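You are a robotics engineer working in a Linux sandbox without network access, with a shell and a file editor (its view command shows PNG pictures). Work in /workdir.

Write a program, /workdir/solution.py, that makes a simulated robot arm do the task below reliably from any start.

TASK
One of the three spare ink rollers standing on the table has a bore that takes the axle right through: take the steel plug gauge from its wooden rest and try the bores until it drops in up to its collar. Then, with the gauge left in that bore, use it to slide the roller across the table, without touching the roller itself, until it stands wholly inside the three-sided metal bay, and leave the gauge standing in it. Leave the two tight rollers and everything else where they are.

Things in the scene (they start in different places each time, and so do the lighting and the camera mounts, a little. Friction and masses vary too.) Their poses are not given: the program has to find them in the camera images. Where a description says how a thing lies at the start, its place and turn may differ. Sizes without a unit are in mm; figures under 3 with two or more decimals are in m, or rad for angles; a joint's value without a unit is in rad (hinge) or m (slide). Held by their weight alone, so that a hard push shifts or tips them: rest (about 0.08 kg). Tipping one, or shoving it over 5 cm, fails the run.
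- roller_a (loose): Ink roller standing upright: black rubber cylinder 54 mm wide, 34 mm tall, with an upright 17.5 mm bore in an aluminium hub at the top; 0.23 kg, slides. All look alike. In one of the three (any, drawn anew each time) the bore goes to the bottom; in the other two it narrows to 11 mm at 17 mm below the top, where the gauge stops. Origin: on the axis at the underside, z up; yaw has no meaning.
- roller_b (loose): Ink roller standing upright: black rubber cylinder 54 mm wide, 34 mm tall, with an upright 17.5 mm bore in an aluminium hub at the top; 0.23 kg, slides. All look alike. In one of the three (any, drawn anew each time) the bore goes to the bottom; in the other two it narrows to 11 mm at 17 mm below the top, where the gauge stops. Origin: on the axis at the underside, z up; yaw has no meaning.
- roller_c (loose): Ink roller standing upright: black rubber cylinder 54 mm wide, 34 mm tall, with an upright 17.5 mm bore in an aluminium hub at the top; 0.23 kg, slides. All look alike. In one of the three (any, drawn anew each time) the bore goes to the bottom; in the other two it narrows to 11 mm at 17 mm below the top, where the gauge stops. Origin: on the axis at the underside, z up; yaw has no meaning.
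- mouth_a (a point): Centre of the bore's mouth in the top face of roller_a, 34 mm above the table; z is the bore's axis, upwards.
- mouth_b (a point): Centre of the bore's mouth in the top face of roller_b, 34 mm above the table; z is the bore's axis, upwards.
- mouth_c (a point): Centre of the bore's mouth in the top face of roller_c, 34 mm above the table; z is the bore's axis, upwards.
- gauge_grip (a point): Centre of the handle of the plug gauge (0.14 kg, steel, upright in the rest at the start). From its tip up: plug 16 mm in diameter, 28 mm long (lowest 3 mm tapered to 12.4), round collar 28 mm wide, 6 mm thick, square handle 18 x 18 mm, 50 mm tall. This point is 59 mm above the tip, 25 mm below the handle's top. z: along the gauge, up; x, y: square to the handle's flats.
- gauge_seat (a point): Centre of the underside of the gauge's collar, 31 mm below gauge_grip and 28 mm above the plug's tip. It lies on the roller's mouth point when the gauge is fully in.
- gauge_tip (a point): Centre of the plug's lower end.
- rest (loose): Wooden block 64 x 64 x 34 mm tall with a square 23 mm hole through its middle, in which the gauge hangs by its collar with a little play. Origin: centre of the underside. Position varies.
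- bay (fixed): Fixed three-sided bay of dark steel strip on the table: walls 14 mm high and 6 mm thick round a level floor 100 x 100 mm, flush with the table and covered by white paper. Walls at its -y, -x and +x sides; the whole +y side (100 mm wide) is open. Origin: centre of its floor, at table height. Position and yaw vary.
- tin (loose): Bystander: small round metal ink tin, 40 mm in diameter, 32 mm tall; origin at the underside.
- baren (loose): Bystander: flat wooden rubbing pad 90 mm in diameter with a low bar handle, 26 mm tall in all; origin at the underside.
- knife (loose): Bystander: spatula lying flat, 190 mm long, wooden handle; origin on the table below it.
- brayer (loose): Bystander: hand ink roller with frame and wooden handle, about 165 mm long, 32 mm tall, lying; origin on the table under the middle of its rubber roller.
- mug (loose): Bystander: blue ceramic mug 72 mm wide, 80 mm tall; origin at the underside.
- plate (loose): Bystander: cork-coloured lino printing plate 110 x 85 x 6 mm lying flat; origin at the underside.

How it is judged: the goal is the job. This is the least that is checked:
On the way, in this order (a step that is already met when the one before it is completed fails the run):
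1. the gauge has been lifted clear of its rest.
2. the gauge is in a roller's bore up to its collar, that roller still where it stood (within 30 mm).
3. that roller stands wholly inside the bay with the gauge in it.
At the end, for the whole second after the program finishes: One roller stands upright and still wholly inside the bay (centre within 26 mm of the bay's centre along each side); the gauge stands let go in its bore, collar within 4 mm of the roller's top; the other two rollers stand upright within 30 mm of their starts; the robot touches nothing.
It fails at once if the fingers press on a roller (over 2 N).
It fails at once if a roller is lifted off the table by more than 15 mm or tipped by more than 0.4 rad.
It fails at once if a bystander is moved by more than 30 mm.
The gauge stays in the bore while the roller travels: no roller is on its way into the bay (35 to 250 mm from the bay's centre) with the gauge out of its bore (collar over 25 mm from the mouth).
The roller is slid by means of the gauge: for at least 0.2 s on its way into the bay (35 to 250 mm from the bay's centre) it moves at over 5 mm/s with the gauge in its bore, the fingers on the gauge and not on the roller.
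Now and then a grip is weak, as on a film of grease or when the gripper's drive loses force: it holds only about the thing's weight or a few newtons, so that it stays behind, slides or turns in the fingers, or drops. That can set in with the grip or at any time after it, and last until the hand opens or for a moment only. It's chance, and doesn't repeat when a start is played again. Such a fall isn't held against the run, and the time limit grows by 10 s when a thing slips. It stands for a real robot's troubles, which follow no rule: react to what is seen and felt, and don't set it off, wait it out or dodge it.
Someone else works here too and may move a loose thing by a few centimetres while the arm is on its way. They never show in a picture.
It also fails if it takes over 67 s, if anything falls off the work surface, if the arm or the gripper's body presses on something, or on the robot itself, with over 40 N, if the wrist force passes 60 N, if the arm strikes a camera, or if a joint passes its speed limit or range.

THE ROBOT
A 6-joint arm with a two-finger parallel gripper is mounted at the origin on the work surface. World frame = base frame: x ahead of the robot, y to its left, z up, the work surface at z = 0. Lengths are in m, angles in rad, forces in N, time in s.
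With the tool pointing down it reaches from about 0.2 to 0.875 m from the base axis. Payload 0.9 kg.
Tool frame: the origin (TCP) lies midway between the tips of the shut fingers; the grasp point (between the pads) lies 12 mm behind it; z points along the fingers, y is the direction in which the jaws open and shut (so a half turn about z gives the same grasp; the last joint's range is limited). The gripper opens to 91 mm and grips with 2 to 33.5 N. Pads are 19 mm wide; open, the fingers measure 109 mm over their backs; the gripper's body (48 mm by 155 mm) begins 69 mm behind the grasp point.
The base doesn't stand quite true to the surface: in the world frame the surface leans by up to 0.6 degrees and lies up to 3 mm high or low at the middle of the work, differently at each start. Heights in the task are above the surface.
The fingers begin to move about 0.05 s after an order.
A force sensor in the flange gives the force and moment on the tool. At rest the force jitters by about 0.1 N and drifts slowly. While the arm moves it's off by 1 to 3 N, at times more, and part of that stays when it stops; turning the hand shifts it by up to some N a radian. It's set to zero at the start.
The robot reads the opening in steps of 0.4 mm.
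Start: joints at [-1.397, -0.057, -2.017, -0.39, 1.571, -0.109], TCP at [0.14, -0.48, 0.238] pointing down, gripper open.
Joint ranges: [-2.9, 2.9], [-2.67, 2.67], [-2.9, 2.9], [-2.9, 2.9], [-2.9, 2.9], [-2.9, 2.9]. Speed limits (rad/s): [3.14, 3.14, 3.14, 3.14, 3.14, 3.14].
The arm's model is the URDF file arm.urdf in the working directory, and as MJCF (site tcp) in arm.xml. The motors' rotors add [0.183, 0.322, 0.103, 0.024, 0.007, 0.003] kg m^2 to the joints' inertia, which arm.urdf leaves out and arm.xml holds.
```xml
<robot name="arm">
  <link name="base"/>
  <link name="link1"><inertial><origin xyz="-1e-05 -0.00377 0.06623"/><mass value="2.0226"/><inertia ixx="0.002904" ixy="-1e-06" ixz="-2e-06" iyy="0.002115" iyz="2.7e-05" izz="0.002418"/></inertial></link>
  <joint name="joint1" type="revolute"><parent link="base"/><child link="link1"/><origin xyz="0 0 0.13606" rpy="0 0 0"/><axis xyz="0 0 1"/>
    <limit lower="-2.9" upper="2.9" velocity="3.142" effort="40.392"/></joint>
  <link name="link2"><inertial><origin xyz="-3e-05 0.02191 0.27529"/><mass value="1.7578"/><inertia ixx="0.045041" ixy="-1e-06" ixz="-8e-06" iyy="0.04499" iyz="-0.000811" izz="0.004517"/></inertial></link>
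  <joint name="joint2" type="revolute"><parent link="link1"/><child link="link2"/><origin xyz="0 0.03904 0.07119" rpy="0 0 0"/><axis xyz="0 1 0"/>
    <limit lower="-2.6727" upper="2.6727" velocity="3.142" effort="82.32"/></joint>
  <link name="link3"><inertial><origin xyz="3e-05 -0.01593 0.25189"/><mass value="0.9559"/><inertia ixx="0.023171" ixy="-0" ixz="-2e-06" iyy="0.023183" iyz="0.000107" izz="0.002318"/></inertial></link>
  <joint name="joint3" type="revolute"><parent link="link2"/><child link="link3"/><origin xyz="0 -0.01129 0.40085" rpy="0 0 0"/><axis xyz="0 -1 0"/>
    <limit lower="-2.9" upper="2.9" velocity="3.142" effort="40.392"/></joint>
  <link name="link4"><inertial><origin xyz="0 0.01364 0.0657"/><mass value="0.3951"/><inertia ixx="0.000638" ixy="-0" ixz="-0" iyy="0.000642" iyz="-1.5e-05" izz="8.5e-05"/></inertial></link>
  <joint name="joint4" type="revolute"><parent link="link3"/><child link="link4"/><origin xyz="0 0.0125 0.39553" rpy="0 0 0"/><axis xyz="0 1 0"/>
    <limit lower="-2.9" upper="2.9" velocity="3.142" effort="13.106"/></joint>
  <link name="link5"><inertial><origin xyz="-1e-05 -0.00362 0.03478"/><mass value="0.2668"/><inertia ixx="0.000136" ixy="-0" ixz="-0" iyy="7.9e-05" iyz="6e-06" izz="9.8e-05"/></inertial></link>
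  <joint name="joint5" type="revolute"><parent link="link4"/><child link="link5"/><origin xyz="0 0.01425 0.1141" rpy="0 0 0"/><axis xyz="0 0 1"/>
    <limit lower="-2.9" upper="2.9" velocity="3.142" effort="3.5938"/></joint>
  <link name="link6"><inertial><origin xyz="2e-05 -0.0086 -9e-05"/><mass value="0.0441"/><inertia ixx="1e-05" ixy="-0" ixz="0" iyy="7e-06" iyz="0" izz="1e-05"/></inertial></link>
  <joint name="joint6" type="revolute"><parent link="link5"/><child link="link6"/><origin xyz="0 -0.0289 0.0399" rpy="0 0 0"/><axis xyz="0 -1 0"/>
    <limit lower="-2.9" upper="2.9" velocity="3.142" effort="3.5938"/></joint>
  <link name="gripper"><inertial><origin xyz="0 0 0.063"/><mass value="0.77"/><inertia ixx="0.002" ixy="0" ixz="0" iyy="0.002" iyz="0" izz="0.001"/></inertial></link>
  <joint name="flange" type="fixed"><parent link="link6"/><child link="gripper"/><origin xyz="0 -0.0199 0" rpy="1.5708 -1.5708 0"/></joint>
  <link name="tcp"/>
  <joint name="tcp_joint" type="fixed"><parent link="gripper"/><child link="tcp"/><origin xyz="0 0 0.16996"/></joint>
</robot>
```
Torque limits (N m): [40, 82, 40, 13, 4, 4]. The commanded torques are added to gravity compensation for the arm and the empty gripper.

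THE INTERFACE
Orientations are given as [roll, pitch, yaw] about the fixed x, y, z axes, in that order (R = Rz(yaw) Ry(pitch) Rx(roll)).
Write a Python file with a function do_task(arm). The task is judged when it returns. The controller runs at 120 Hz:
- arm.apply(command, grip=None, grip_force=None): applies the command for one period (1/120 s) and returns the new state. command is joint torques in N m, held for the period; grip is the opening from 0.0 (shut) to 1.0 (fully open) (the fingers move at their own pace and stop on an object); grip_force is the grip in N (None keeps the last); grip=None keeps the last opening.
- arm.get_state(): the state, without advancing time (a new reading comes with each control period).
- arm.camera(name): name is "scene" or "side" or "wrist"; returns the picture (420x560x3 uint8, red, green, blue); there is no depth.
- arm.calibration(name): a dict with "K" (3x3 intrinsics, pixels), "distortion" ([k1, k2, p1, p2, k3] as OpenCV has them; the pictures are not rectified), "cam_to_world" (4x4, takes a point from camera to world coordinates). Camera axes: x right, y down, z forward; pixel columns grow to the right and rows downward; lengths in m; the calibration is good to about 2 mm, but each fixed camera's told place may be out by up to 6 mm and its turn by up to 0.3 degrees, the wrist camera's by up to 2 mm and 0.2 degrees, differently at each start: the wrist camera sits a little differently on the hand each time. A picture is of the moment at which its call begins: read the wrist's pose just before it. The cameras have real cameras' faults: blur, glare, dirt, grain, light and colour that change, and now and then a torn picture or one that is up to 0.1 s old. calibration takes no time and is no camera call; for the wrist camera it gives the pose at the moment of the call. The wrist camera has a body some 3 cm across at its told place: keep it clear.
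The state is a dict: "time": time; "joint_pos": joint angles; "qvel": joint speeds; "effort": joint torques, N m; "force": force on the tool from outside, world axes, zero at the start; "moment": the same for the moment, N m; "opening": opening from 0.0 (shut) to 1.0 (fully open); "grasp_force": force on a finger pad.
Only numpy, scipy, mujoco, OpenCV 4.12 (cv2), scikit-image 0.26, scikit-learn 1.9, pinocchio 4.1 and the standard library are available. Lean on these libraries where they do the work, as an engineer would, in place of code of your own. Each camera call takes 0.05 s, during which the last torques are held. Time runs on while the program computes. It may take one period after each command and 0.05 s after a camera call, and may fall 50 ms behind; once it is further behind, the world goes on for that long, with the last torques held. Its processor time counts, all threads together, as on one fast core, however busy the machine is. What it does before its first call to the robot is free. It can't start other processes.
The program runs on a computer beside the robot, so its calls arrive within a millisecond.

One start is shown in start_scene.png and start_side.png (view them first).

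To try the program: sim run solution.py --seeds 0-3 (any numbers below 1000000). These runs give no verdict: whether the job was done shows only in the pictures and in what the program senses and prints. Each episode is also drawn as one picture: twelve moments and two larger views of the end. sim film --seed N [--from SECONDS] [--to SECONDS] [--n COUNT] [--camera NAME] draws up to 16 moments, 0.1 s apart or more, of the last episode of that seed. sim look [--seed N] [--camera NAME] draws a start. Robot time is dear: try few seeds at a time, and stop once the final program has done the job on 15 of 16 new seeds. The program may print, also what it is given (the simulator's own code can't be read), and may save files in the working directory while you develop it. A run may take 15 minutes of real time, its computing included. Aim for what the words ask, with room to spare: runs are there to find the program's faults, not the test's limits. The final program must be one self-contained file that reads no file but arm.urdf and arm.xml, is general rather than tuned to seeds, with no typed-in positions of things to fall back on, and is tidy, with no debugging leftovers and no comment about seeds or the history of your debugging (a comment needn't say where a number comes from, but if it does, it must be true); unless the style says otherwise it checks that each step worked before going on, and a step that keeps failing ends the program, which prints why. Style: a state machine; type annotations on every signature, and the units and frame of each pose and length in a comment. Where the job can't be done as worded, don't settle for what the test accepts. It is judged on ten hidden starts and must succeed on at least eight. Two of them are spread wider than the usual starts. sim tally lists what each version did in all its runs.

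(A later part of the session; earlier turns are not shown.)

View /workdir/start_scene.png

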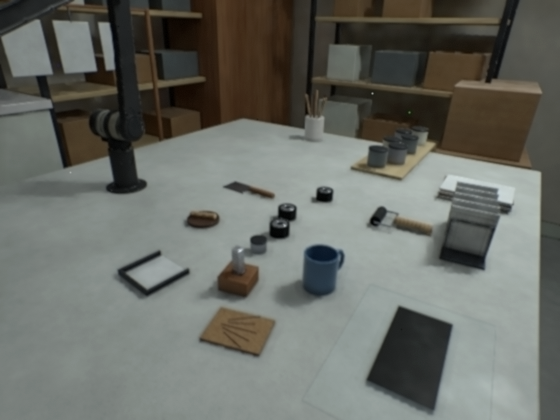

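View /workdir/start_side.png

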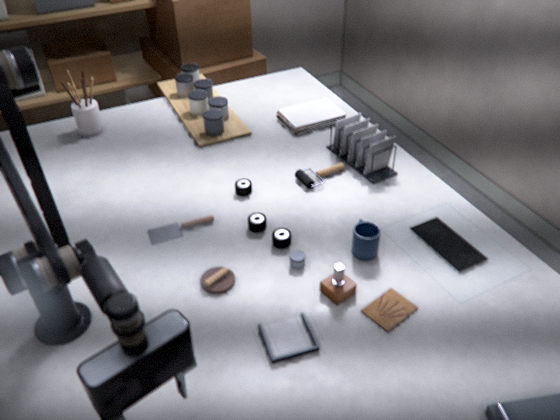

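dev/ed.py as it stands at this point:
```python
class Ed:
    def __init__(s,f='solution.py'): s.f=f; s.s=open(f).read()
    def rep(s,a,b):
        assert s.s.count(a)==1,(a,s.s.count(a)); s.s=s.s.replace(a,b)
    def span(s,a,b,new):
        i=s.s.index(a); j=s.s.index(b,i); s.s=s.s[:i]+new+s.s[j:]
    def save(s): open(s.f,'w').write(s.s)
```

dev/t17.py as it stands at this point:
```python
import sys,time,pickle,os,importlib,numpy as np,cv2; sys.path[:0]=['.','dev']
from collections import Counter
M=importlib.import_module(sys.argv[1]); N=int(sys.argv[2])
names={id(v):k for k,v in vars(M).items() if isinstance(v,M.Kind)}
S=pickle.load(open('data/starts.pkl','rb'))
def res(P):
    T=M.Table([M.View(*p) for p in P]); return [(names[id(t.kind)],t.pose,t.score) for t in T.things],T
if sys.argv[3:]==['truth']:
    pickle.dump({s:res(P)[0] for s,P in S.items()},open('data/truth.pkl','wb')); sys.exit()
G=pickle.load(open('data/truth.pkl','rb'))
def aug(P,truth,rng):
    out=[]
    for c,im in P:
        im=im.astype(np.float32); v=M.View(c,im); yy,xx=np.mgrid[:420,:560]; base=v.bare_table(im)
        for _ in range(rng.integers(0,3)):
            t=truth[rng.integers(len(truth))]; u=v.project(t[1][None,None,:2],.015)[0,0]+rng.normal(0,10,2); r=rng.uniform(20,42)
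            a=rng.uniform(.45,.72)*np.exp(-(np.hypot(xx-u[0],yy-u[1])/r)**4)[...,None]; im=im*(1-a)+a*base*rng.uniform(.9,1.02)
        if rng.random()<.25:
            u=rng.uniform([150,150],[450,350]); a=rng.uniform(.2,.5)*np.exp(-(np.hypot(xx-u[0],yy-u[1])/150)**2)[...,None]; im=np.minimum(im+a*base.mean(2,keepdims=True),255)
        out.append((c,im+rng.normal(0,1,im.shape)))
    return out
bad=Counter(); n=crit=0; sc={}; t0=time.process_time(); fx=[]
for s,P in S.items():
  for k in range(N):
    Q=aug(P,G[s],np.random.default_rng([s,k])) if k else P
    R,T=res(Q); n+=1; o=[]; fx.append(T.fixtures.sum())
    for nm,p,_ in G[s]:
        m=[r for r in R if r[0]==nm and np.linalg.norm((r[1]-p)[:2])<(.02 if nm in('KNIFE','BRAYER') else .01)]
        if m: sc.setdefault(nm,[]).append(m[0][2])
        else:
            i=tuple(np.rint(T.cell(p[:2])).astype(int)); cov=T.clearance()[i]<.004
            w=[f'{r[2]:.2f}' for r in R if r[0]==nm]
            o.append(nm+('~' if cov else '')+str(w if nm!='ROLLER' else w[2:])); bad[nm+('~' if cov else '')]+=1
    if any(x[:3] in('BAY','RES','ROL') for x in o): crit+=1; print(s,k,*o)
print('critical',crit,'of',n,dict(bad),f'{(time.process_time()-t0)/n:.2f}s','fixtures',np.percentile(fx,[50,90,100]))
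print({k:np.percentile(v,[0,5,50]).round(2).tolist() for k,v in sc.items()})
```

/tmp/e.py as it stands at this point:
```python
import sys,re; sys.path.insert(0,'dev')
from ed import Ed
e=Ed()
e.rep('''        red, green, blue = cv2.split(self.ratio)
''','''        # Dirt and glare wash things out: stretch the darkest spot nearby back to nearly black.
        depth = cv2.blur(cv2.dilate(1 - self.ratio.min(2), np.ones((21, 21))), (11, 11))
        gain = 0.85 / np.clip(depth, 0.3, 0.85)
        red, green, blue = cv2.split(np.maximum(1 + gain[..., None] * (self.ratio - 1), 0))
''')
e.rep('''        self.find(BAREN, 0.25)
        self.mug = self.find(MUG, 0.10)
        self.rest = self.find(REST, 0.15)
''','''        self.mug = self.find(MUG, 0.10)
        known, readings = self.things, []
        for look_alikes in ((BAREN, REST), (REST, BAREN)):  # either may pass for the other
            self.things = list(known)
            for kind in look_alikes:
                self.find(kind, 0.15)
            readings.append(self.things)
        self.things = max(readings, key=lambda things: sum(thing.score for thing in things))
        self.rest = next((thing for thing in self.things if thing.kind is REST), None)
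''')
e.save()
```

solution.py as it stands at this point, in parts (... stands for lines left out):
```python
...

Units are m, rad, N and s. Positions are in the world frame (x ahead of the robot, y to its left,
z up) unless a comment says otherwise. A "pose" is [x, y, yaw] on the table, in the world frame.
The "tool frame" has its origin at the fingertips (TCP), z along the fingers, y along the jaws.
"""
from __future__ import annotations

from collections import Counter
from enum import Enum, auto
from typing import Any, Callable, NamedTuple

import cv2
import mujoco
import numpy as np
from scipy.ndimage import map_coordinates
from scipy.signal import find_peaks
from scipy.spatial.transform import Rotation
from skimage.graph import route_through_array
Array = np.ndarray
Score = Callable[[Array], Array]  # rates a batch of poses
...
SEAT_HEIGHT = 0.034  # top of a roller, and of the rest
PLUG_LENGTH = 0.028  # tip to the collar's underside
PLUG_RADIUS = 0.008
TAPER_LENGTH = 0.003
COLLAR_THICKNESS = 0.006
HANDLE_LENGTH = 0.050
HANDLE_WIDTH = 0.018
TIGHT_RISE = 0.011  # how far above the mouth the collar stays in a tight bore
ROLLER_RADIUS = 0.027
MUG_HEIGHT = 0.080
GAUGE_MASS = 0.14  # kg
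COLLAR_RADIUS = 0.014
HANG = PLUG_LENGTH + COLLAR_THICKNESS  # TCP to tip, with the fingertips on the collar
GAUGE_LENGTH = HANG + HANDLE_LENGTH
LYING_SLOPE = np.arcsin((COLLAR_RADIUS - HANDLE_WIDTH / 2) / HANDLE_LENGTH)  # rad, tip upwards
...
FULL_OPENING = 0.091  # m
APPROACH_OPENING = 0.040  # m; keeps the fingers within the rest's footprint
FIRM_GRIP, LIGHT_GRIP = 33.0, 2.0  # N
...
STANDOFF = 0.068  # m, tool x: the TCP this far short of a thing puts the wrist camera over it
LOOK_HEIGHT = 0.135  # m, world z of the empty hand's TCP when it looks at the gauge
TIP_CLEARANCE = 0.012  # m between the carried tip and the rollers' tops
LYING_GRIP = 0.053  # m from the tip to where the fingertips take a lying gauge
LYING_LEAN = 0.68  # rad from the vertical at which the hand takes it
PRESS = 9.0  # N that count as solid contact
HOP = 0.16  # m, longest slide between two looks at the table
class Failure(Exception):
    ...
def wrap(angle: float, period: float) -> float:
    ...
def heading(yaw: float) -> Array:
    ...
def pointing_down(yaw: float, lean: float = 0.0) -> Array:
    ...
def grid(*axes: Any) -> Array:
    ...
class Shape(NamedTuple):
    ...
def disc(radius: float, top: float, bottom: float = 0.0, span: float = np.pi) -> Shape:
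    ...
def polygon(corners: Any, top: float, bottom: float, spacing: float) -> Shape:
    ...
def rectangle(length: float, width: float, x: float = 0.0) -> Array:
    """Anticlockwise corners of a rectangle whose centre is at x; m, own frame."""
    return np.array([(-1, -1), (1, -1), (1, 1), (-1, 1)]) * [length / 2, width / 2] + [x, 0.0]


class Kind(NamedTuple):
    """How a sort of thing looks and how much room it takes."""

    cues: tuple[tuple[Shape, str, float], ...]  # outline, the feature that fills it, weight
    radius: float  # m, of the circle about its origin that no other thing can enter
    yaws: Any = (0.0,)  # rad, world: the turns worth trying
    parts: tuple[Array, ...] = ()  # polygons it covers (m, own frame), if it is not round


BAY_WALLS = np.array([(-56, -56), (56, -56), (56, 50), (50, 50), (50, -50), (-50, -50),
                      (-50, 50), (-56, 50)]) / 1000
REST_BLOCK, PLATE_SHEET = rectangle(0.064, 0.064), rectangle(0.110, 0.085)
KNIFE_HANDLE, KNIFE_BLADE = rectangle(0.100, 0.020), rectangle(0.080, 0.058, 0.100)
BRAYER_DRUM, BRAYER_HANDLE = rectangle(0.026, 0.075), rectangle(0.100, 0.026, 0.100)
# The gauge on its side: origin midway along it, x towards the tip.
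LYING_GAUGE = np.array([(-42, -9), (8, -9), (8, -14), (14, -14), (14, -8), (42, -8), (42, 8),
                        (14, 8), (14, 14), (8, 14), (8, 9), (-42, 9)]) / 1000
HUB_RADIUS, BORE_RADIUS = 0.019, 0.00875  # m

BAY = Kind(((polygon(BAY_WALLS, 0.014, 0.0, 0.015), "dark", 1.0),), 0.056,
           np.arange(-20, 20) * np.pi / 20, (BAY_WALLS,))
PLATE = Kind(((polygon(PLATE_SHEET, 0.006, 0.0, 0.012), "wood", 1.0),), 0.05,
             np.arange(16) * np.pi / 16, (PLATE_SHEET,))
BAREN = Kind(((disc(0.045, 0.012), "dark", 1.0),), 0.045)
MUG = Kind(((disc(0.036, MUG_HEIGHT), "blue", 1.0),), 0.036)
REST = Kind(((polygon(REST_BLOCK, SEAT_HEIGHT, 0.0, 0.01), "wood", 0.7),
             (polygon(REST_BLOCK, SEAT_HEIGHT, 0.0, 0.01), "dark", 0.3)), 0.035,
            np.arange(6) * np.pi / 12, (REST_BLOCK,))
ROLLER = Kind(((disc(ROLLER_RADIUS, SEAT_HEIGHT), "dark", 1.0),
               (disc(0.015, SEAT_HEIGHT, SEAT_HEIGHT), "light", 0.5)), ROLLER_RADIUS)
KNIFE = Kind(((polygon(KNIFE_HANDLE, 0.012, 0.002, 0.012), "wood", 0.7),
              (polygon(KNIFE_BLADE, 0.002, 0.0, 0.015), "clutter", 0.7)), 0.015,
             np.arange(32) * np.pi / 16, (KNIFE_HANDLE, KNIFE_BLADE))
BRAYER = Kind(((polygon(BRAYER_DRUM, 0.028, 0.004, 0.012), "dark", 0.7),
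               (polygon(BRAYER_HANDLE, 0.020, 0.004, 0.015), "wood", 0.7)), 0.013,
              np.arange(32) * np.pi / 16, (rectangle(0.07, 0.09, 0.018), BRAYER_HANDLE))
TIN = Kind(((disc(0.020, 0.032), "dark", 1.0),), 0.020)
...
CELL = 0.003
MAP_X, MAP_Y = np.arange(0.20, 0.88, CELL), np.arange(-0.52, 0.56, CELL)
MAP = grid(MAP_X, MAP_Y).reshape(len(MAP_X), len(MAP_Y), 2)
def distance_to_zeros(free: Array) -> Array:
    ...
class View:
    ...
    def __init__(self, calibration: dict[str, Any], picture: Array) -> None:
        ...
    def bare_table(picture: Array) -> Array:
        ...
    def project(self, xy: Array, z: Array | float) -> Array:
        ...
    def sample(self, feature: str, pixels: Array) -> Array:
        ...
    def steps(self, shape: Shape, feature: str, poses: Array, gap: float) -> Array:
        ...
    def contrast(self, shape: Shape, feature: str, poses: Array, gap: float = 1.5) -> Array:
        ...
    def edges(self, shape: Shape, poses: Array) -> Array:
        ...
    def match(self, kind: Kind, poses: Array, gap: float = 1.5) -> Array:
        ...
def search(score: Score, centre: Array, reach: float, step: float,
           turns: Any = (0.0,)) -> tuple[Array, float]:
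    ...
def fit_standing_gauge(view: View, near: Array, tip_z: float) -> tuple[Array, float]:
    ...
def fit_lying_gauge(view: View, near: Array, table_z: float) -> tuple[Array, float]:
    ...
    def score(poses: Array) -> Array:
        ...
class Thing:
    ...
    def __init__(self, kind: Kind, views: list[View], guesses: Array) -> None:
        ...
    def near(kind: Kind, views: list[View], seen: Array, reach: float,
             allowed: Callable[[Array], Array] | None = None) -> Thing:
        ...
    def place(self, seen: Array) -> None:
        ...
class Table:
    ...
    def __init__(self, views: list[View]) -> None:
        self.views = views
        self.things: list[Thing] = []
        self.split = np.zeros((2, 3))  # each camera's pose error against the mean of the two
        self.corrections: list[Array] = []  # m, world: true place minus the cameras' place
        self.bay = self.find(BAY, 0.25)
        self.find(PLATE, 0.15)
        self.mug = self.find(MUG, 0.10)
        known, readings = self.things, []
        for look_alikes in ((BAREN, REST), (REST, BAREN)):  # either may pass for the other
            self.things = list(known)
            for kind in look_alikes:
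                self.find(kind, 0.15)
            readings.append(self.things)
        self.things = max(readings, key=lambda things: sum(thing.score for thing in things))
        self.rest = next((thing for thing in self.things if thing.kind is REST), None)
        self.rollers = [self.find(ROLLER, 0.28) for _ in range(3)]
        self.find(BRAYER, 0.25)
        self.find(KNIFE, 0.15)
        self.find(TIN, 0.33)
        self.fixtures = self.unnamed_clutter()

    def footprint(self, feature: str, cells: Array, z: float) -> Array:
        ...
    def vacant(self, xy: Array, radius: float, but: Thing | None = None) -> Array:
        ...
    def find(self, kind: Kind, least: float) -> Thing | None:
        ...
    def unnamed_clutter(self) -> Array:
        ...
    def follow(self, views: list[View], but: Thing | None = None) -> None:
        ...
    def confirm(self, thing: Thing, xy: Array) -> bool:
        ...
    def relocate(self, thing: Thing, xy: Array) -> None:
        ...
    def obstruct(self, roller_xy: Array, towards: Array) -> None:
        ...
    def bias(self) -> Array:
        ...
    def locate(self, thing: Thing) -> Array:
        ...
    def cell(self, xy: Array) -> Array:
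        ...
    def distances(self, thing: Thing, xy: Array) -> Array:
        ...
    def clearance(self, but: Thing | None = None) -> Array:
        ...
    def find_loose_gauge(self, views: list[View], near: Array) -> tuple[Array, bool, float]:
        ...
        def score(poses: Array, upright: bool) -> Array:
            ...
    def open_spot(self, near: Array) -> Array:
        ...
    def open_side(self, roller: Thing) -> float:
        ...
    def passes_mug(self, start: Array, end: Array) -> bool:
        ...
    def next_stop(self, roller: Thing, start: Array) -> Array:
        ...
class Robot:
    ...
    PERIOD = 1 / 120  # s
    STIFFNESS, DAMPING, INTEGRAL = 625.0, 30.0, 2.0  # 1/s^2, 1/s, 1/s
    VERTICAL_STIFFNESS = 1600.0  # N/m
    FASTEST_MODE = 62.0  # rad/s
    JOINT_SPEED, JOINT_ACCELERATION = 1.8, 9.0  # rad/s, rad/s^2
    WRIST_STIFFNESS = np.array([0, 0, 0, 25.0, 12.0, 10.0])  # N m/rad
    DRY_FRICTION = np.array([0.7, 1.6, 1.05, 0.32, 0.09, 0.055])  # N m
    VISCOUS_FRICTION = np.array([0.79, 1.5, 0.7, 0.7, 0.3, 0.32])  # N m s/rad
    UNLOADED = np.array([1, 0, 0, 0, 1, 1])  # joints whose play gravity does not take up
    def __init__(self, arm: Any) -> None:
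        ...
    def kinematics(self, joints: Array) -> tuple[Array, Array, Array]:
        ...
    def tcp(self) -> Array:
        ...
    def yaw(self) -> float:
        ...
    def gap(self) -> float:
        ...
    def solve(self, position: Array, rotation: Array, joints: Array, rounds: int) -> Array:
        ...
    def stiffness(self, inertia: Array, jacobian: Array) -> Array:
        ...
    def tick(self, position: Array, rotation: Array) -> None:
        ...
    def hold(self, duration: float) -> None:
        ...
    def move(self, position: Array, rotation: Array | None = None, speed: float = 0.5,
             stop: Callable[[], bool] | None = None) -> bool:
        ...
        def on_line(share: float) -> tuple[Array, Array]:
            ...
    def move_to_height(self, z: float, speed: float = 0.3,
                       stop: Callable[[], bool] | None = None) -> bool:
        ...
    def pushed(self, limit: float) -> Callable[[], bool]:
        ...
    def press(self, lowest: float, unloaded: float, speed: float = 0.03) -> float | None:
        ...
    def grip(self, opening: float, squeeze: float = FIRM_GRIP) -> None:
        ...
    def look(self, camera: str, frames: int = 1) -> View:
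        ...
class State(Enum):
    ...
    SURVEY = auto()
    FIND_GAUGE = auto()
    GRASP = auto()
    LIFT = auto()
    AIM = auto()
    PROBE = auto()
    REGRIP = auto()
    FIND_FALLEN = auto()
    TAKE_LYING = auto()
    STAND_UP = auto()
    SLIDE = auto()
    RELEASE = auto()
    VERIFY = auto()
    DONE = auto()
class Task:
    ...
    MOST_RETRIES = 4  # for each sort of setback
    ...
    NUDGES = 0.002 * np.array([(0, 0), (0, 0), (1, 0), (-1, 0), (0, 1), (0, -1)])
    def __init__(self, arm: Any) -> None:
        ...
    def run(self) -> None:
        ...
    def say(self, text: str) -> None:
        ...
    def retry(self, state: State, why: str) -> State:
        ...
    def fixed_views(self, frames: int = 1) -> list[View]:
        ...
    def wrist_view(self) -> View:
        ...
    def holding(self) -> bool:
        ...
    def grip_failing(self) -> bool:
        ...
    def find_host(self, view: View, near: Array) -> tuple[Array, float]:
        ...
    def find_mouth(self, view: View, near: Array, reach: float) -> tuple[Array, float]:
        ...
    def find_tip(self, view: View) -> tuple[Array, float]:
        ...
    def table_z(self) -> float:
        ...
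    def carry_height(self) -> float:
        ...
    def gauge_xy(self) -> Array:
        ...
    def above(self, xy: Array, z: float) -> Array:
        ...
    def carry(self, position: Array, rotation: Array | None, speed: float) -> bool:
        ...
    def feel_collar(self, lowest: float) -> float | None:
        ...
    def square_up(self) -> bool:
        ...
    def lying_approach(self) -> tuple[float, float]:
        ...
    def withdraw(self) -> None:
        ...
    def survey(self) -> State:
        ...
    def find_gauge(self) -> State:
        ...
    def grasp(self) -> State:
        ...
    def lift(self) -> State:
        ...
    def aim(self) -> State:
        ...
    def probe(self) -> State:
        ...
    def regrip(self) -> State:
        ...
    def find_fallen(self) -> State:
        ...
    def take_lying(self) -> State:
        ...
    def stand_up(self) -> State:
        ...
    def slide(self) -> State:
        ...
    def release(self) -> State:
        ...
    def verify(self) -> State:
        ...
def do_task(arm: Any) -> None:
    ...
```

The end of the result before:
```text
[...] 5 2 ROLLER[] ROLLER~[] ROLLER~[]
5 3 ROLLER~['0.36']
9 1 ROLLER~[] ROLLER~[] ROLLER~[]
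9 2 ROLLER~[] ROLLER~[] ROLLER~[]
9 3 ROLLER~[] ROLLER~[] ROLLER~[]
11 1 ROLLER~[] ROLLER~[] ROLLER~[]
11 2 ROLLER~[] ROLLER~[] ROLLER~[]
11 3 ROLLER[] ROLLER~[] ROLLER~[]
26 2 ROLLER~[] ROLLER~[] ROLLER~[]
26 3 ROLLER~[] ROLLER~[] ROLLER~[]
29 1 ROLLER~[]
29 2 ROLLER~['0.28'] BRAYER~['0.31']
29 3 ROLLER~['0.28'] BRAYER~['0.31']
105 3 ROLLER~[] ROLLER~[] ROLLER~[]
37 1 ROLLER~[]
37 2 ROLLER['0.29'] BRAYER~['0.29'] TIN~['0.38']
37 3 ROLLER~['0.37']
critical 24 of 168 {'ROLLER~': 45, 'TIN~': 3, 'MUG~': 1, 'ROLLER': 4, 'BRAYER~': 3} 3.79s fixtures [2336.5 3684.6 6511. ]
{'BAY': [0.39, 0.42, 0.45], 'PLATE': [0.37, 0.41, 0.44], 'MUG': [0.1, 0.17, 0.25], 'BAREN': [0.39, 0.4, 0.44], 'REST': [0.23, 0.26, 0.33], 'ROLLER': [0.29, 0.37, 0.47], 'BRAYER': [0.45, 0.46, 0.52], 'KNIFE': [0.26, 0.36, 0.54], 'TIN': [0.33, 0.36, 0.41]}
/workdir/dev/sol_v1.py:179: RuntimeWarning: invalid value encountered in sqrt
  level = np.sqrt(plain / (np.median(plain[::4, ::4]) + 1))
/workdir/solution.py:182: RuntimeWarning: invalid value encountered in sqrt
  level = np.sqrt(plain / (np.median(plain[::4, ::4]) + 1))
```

```bash
cd /workdir && sed -i 's/out.append((c,im+rng.normal(0,1,im.shape)))/out.append((c,np.clip(im+rng.normal(0,1,im.shape),0,255)))/; s/^from collections import Counter/from collections import Counter; cv2.setNumThreads(1)/' dev/t17.py; sed 's/(disc(0.015, SEAT_HEIGHT, SEAT_HEIGHT), "light", 0.5)/(disc(0.015, SEAT_HEIGHT, SEAT_HEIGHT), "steel", 0.5)/' solution.py > dev/sol_v2.py; export OMP_NUM_THREADS=1 OPENBLAS_NUM_THREADS=1; for m in sol_v1 solution sol_v2; do python dev/t17.py $m 4 > /tmp/$m.txt & done; wait; tail -n 2 /tmp/sol_v1.txt; cat /tmp/solution.txt /tmp/sol_v2.txt
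```

```text
critical 35 of 168 {'KNIFE~': 12, 'ROLLER~': 25, 'ROLLER': 14, 'TIN~': 19, 'TIN': 10, 'REST~': 5, 'BAREN': 4, 'MUG~': 6, 'REST': 6, 'BRAYER~': 8, 'PLATE': 3, 'KNIFE': 5, 'MUG': 6, 'BAREN~': 2} 3.13s fixtures [1898.  2480.9 3176. ]
{'BAY': [0.28, 0.35, 0.43], 'PLATE': [0.17, 0.25, 0.32], 'MUG': [0.1, 0.13, 0.22], 'BAREN': [0.29, 0.33, 0.42], 'REST': [0.15, 0.2, 0.29], 'ROLLER': [0.29, 0.34, 0.46], 'BRAYER': [0.3, 0.35, 0.46], 'TIN': [0.33, 0.34, 0.4], 'KNIFE': [0.16, 0.26, 0.42]}
0 1 ROLLER~['0.30']
0 2 ROLLER~['0.29'] TIN~[]
2 1 ROLLER~['0.35']
2 2 ROLLER~['0.40']
5 3 ROLLER~['0.36']
11 3 ROLLER['0.29'] BRAYER~['0.28'] KNIFE~['0.34']
29 1 ROLLER~[]
29 2 ROLLER~['0.28'] BRAYER~['0.31']
29 3 ROLLER~['0.28'] BRAYER~['0.31']
37 1 ROLLER~[]
37 2 ROLLER~['0.39']
37 3 ROLLER~['0.37']
critical 12 of 168 {'ROLLER~': 11, 'TIN~': 2, 'MUG~': 1, 'ROLLER': 1, 'BRAYER~': 3, 'KNIFE~': 1} 3.79s fixtures [2322.5 3388.5 5359. ]
{'BAY': [0.39, 0.42, 0.45], 'PLATE': [0.37, 0.41, 0.44], 'MUG': [0.1, 0.17, 0.25], 'BAREN': [0.39, 0.4, 0.44], 'REST': [0.23, 0.26, 0.33], 'ROLLER': [0.29, 0.37, 0.47], 'BRAYER': [0.45, 0.46, 0.52], 'KNIFE': [0.26, 0.36, 0.54], 'TIN': [0.33, 0.36, 0.41]}
0 0 ROLLER~['0.29'] ROLLER['0.29'] TIN~[]
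0 1 ROLLER~['0.29'] ROLLER['0.29'] TIN~[]
0 2 ROLLER~[] ROLLER[] TIN~[]
0 3 ROLLER['0.29'] TIN~[]
2 0 ROLLER~['0.42']
2 1 ROLLER~['0.38'] ROLLER~['0.38']
2 2 ROLLER~['0.40'] ROLLER~['0.40']
2 3 ROLLER~['0.41']
11 3 ROLLER['0.29'] BRAYER~['0.28'] KNIFE~['0.34']
24 0 ROLLER~['0.45'] ROLLER~['0.45']
24 1 ROLLER~['0.42'] ROLLER~['0.42']
24 2 ROLLER~['0.44'] ROLLER~['0.44'] ROLLER~['0.44']
24 3 ROLLER~['0.40'] ROLLER~['0.40'] ROLLER~['0.40']
29 1 ROLLER~[]
37 2 ROLLER~['0.38']
critical 15 of 168 {'ROLLER~': 21, 'ROLLER': 5, 'TIN~': 5, 'MUG~': 1, 'BRAYER~': 1, 'KNIFE~': 1} 3.73s fixtures [2315.5 3387.1 5359. ]
{'BAY': [0.39, 0.42, 0.45], 'PLATE': [0.37, 0.41, 0.44], 'MUG': [0.1, 0.17, 0.25], 'BAREN': [0.39, 0.4, 0.44], 'REST': [0.23, 0.26, 0.33], 'ROLLER': [0.31, 0.38, 0.48], 'BRAYER': [0.45, 0.46, 0.52], 'KNIFE': [0.27, 0.36, 0.54], 'TIN': [0.33, 0.36, 0.42]}
```

```bash
cd /workdir && cat > dev/t18.py <<'E'
import sys; mod=sys.argv[1]; cases=[tuple(map(int,a.split(':'))) for a in sys.argv[2:]]; sys.argv=['',mod,'0']
src=open('dev/t17.py').read(); exec(src[:src.index('bad=Counter()')])
np.set_printoptions(precision=0,suppress=True,linewidth=200); ims=[]
for s,k in cases:
    Q=aug(S[s],G[s],np.random.default_rng([s,k])) if k else S[s]; R,T=res(Q)
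    print(s,k,'true',[p[:2]*1e3 for n,p,_ in G[s] if n in('ROLLER','TIN')]); row=[]
    for t in T.things:
        if t.kind is M.ROLLER: print('   ',t.pose[:2]*1e3,(t.seen[0]-t.seen[1])[:2]*1e3,round(t.score,2),'split',T.split[0,:2]*2e3)
    for j,((c,im),v) in enumerate(zip(Q,T.views)):
        u0=v.project(np.array([[[.55,.13]]]),0)[0,0].astype(int)-[90,55]; x=cv2.resize(np.clip(im/np.median(im)*150,0,255).astype(np.uint8)[u0[1]:u0[1]+110,u0[0]:u0[0]+180,::-1],None,fx=2,fy=2)
        for t in T.rollers:
            if t: cv2.circle(x,tuple(((v.project(t.seen[j][None,None,:2],.034)[0,0]-u0)*2).astype(int).tolist()),3,(0,0,255),-1)
        row.append(x)
    ims.append(np.hstack(row))
if len(ims)%2: ims.append(ims[0]*0)
cv2.imwrite('m.png',np.vstack([np.hstack(ims[i:i+2]) for i in range(0,len(ims),2)]))
E
python dev/t18.py solution 0:0 0:1 2:0 2:2 5:3 11:3 29:1 29:2 37:1 37:2 24:0 37:0 | sed 's/array//g'
```

View /workdir/m.png

```text
0 0 true [([625.,  29.]), ([609., 255.]), ([583., 340.]), ([525., -46.])]
    [625.  29.] [ 5. -4.] 0.44 split [-4. 10.]
    [609. 255.] [ 3. -0.] 0.39 split [-4. 10.]
    [583. 340.] [4. 2.] 0.29 split [-4. 10.]
0 1 true [([625.,  29.]), ([609., 255.]), ([583., 340.]), ([525., -46.])]
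    [626.  28.] [ 6. -5.] 0.43 split [-5. 11.]
    [609. 260.] [-1.  5.] 0.32 split [-5. 11.]
    [580. 351.] [-5. 17.] 0.3 split [-5. 11.]
2 0 true [([589., 374.]), ([613.,  39.]), ([608., 253.])]
    [589. 374.] [-2.  9.] 0.46 split [-6. -5.]
    [613.  39.] [ -7. -12.] 0.44 split [-6. -5.]
    [608. 253.] [ -8. -12.] 0.39 split [-6. -5.]
2 2 true [([589., 374.]), ([613.,  39.]), ([608., 253.])]
    [589. 374.] [-2. 11.] 0.45 split [-5. -3.]
    [613.  39.] [ -7. -12.] 0.43 split [-5. -3.]
    [604. 242.] [-0. 13.] 0.4 split [-5. -3.]
5 3 true [([610., 296.]), ([615., 156.]), ([657.,  50.])]
    [611. 294.] [  5. -17.] 0.45 split [ 3. -6.]
    [614. 158.] [-1. -4.] 0.41 split [ 3. -6.]
    [662.  36.] [  9. -26.] 0.36 split [ 3. -6.]
11 3 true [([605., 277.]), ([522., 167.]), ([577.,  76.]), ([580., -57.])]
    [577.  76.] [  1. -11.] 0.4 split [  1. -11.]
    [522. 168.] [  4. -19.] 0.39 split [  1. -11.]
    [718. 218.] [3. 2.] 0.29 split [  1. -11.]
29 1 true [([552., 238.]), ([552.,  95.]), ([541.,  -9.]), ([556., -87.])]
    [552. 239.] [ 16. -15.] 0.44 split [10. -4.]
    [551.  95.] [ 12. -11.] 0.34 split [10. -4.]
29 2 true [([552., 238.]), ([552.,  95.]), ([541.,  -9.]), ([556., -87.])]
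    [551. 241.] [ 14. -12.] 0.43 split [ 9. -3.]
    [551.  95.] [ 11. -10.] 0.4 split [ 9. -3.]
    [747. 206.] [1. 4.] 0.28 split [ 9. -3.]
37 1 true [([562., 243.]), ([623.,  22.]), ([564., 117.]), ([587., -56.])]
    [561. 247.] [20. -7.] 0.38 split [14. -2.]
    [624.  23.] [12. -1.] 0.33 split [14. -2.]
37 2 true [([562., 243.]), ([623.,  22.]), ([564., 117.]), ([587., -56.])]
    [562. 243.] [ 24. -11.] 0.45 split [15. -2.]
    [623.  23.] [14. -2.] 0.36 split [15. -2.]
    [554. 134.] [19. -7.] 0.39 split [15. -2.]
24 0 true [([569., 336.]), ([559., 181.]), ([566.,  38.]), ([579., -65.])]
    [569. 336.] [14. 11.] 0.47 split [7. 6.]
    [559. 181.] [16. 13.] 0.46 split [7. 6.]
    [566.  38.] [14. 19.] 0.44 split [7. 6.]
37 0 true [([562., 243.]), ([623.,  22.]), ([564., 117.]), ([587., -56.])]
    [562. 243.] [ 24. -11.] 0.45 split [15. -2.]
    [623.  22.] [13. -1.] 0.41 split [15. -2.]
    [564. 117.] [16. -5.] 0.34 split [15. -2.]
```

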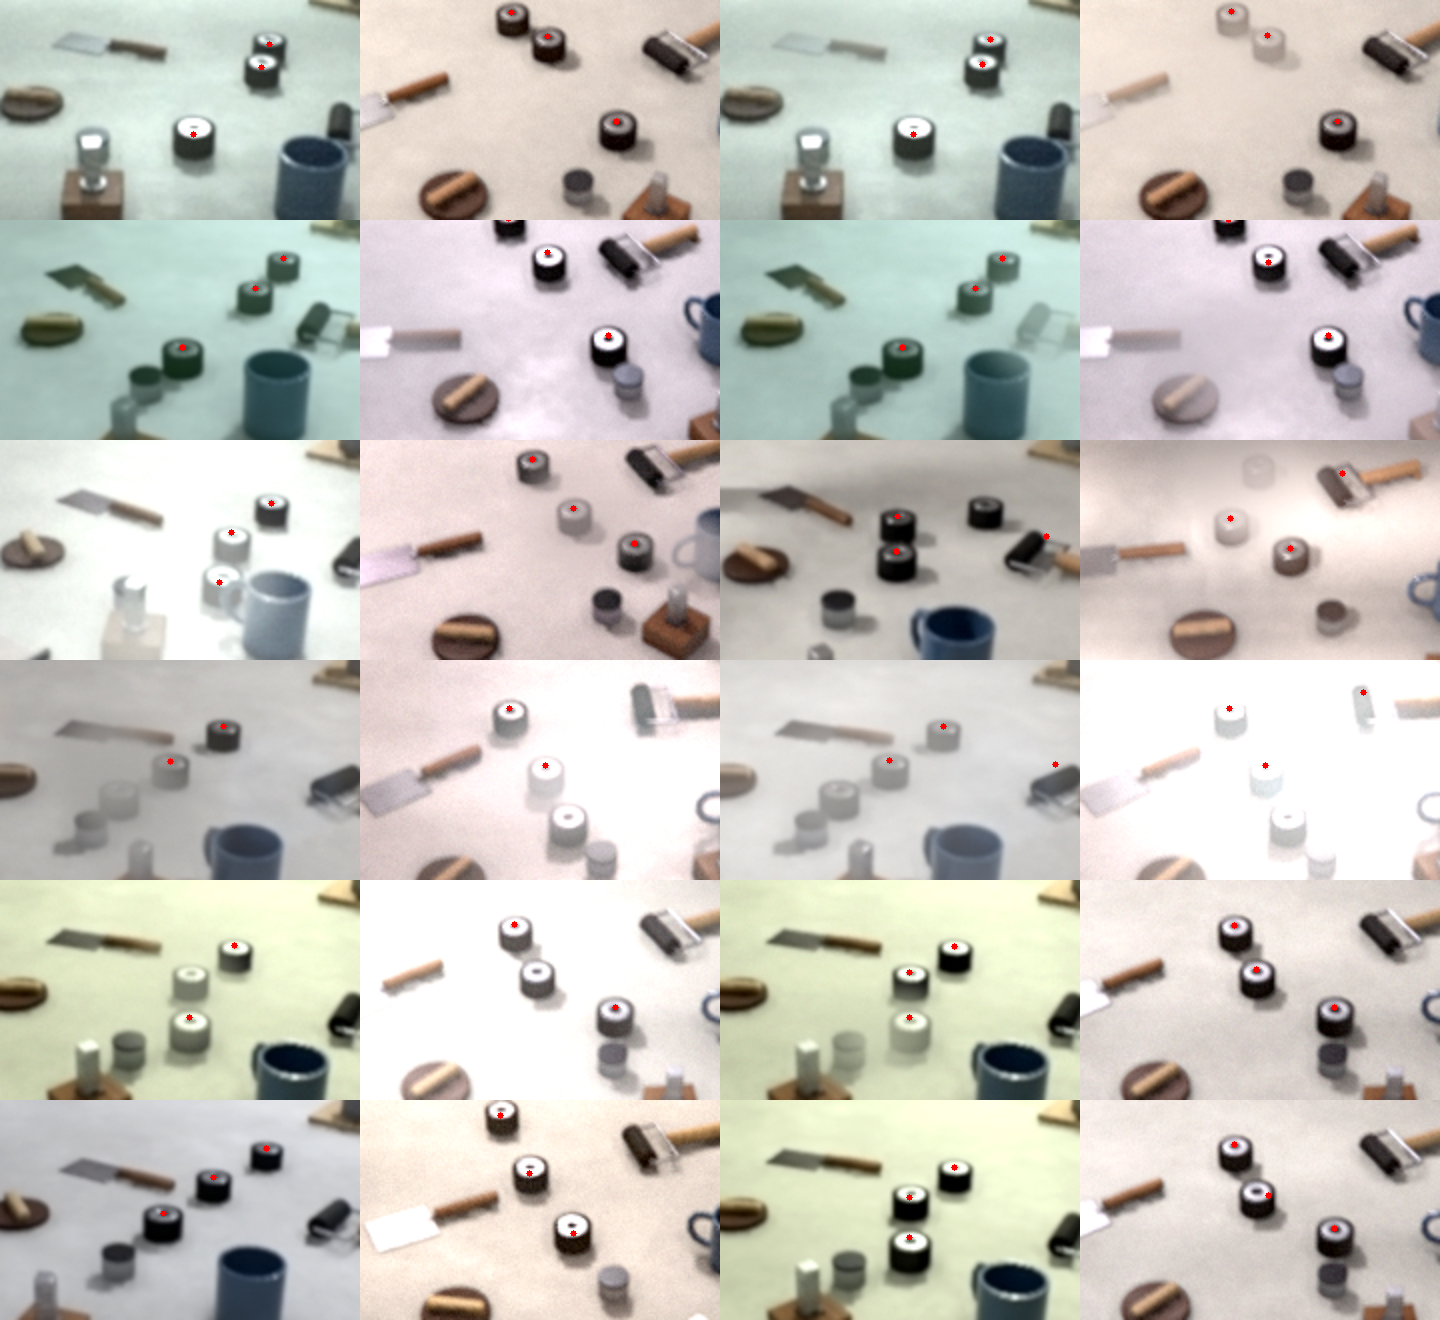

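```bash
cd /workdir && cat > /tmp/e.py <<'E'
import sys,re; sys.path.insert(0,'dev')
from ed import Ed
e=Ed()
e.rep('''        self.rollers = [self.find(ROLLER, 0.28) for _ in range(3)]
        self.find(BRAYER, 0.25)
''','''        self.find(BRAYER, 0.25)
        self.rollers = [self.find(ROLLER, 0.18) for _ in range(3)]
''')
e.rep("self.find(BAY, 0.25)","self.find(BAY, 0.20)")
e.rep("self.find(MUG, 0.10)","self.find(MUG, 0.08)")
e.save()
E
python /tmp/e.py; cat > dev/t19.py <<'E'
import sys; sys.argv=['','solution','0']
src=open('dev/t17.py').read(); exec(src[:src.index('bad=Counter()')])
H=.034; var={}
for r in (.015,.017,.019):
  for f in ('light','steel'):
    for w in (.3,.5): var[r,f,w]=M.Kind(((M.disc(.027,H),'dark',1.),(M.disc(r,H,H),f,w)),.027)
E={k:[] for k in var}; Mg={k:[] for k in var}
for s,P in S.items():
    R,T=res(P); sp=np.median([t.seen-t.pose for t in T.things if t.kind is not M.ROLLER],0)*[1,1,0]
    tin=[t for t in T.things if t.kind is M.TIN]
    for k,K in var.items():
        F=[M.Thing(K,T.views,t.pose+sp) for t in T.rollers]
        E[k]+=[np.linalg.norm(((f.seen[0]-f.seen[1])-2*sp[0])[:2]) for f in F]
        if tin: Mg[k].append(min(f.score for f in F)-M.Thing(K,T.views,tin[0].seen).score)
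for k in var: print(k,(np.percentile(E[k],[50,90,100])*1e3).round(1),np.percentile(Mg[k],[0,10,50]).round(2))
E
export OMP_NUM_THREADS=1 OPENBLAS_NUM_THREADS=1; python dev/t19.py
```

```text
(0.015, 'light', 0.3) [ 5.2 11.9 23.6] [0.05 0.12 0.23]
(0.015, 'light', 0.5) [ 6.1 12.9 20.3] [0.07 0.17 0.29]
(0.015, 'steel', 0.3) [ 5.2 11.5 24.2] [0.02 0.13 0.23]
(0.015, 'steel', 0.5) [ 6.2 12.7 21.8] [0.02 0.19 0.28]
(0.017, 'light', 0.3) [ 4.8 10.9 23.1] [0.06 0.14 0.25]
(0.017, 'light', 0.5) [ 5.8 12.  19.5] [0.09 0.2  0.31]
(0.017, 'steel', 0.3) [ 4.5  9.  23.4] [0.03 0.16 0.24]
(0.017, 'steel', 0.5) [ 5.2 10.  19.8] [0.06 0.23 0.3 ]
(0.019, 'light', 0.3) [ 4.4  8.5 24.9] [0.06 0.15 0.24]
(0.019, 'light', 0.5) [ 5.2  9.4 18.6] [0.11 0.2  0.29]
(0.019, 'steel', 0.3) [ 4.5  8.6 24.9] [0.05 0.17 0.24]
(0.019, 'steel', 0.5) [ 5.4  9.  18.7] [0.09 0.23 0.29]
```

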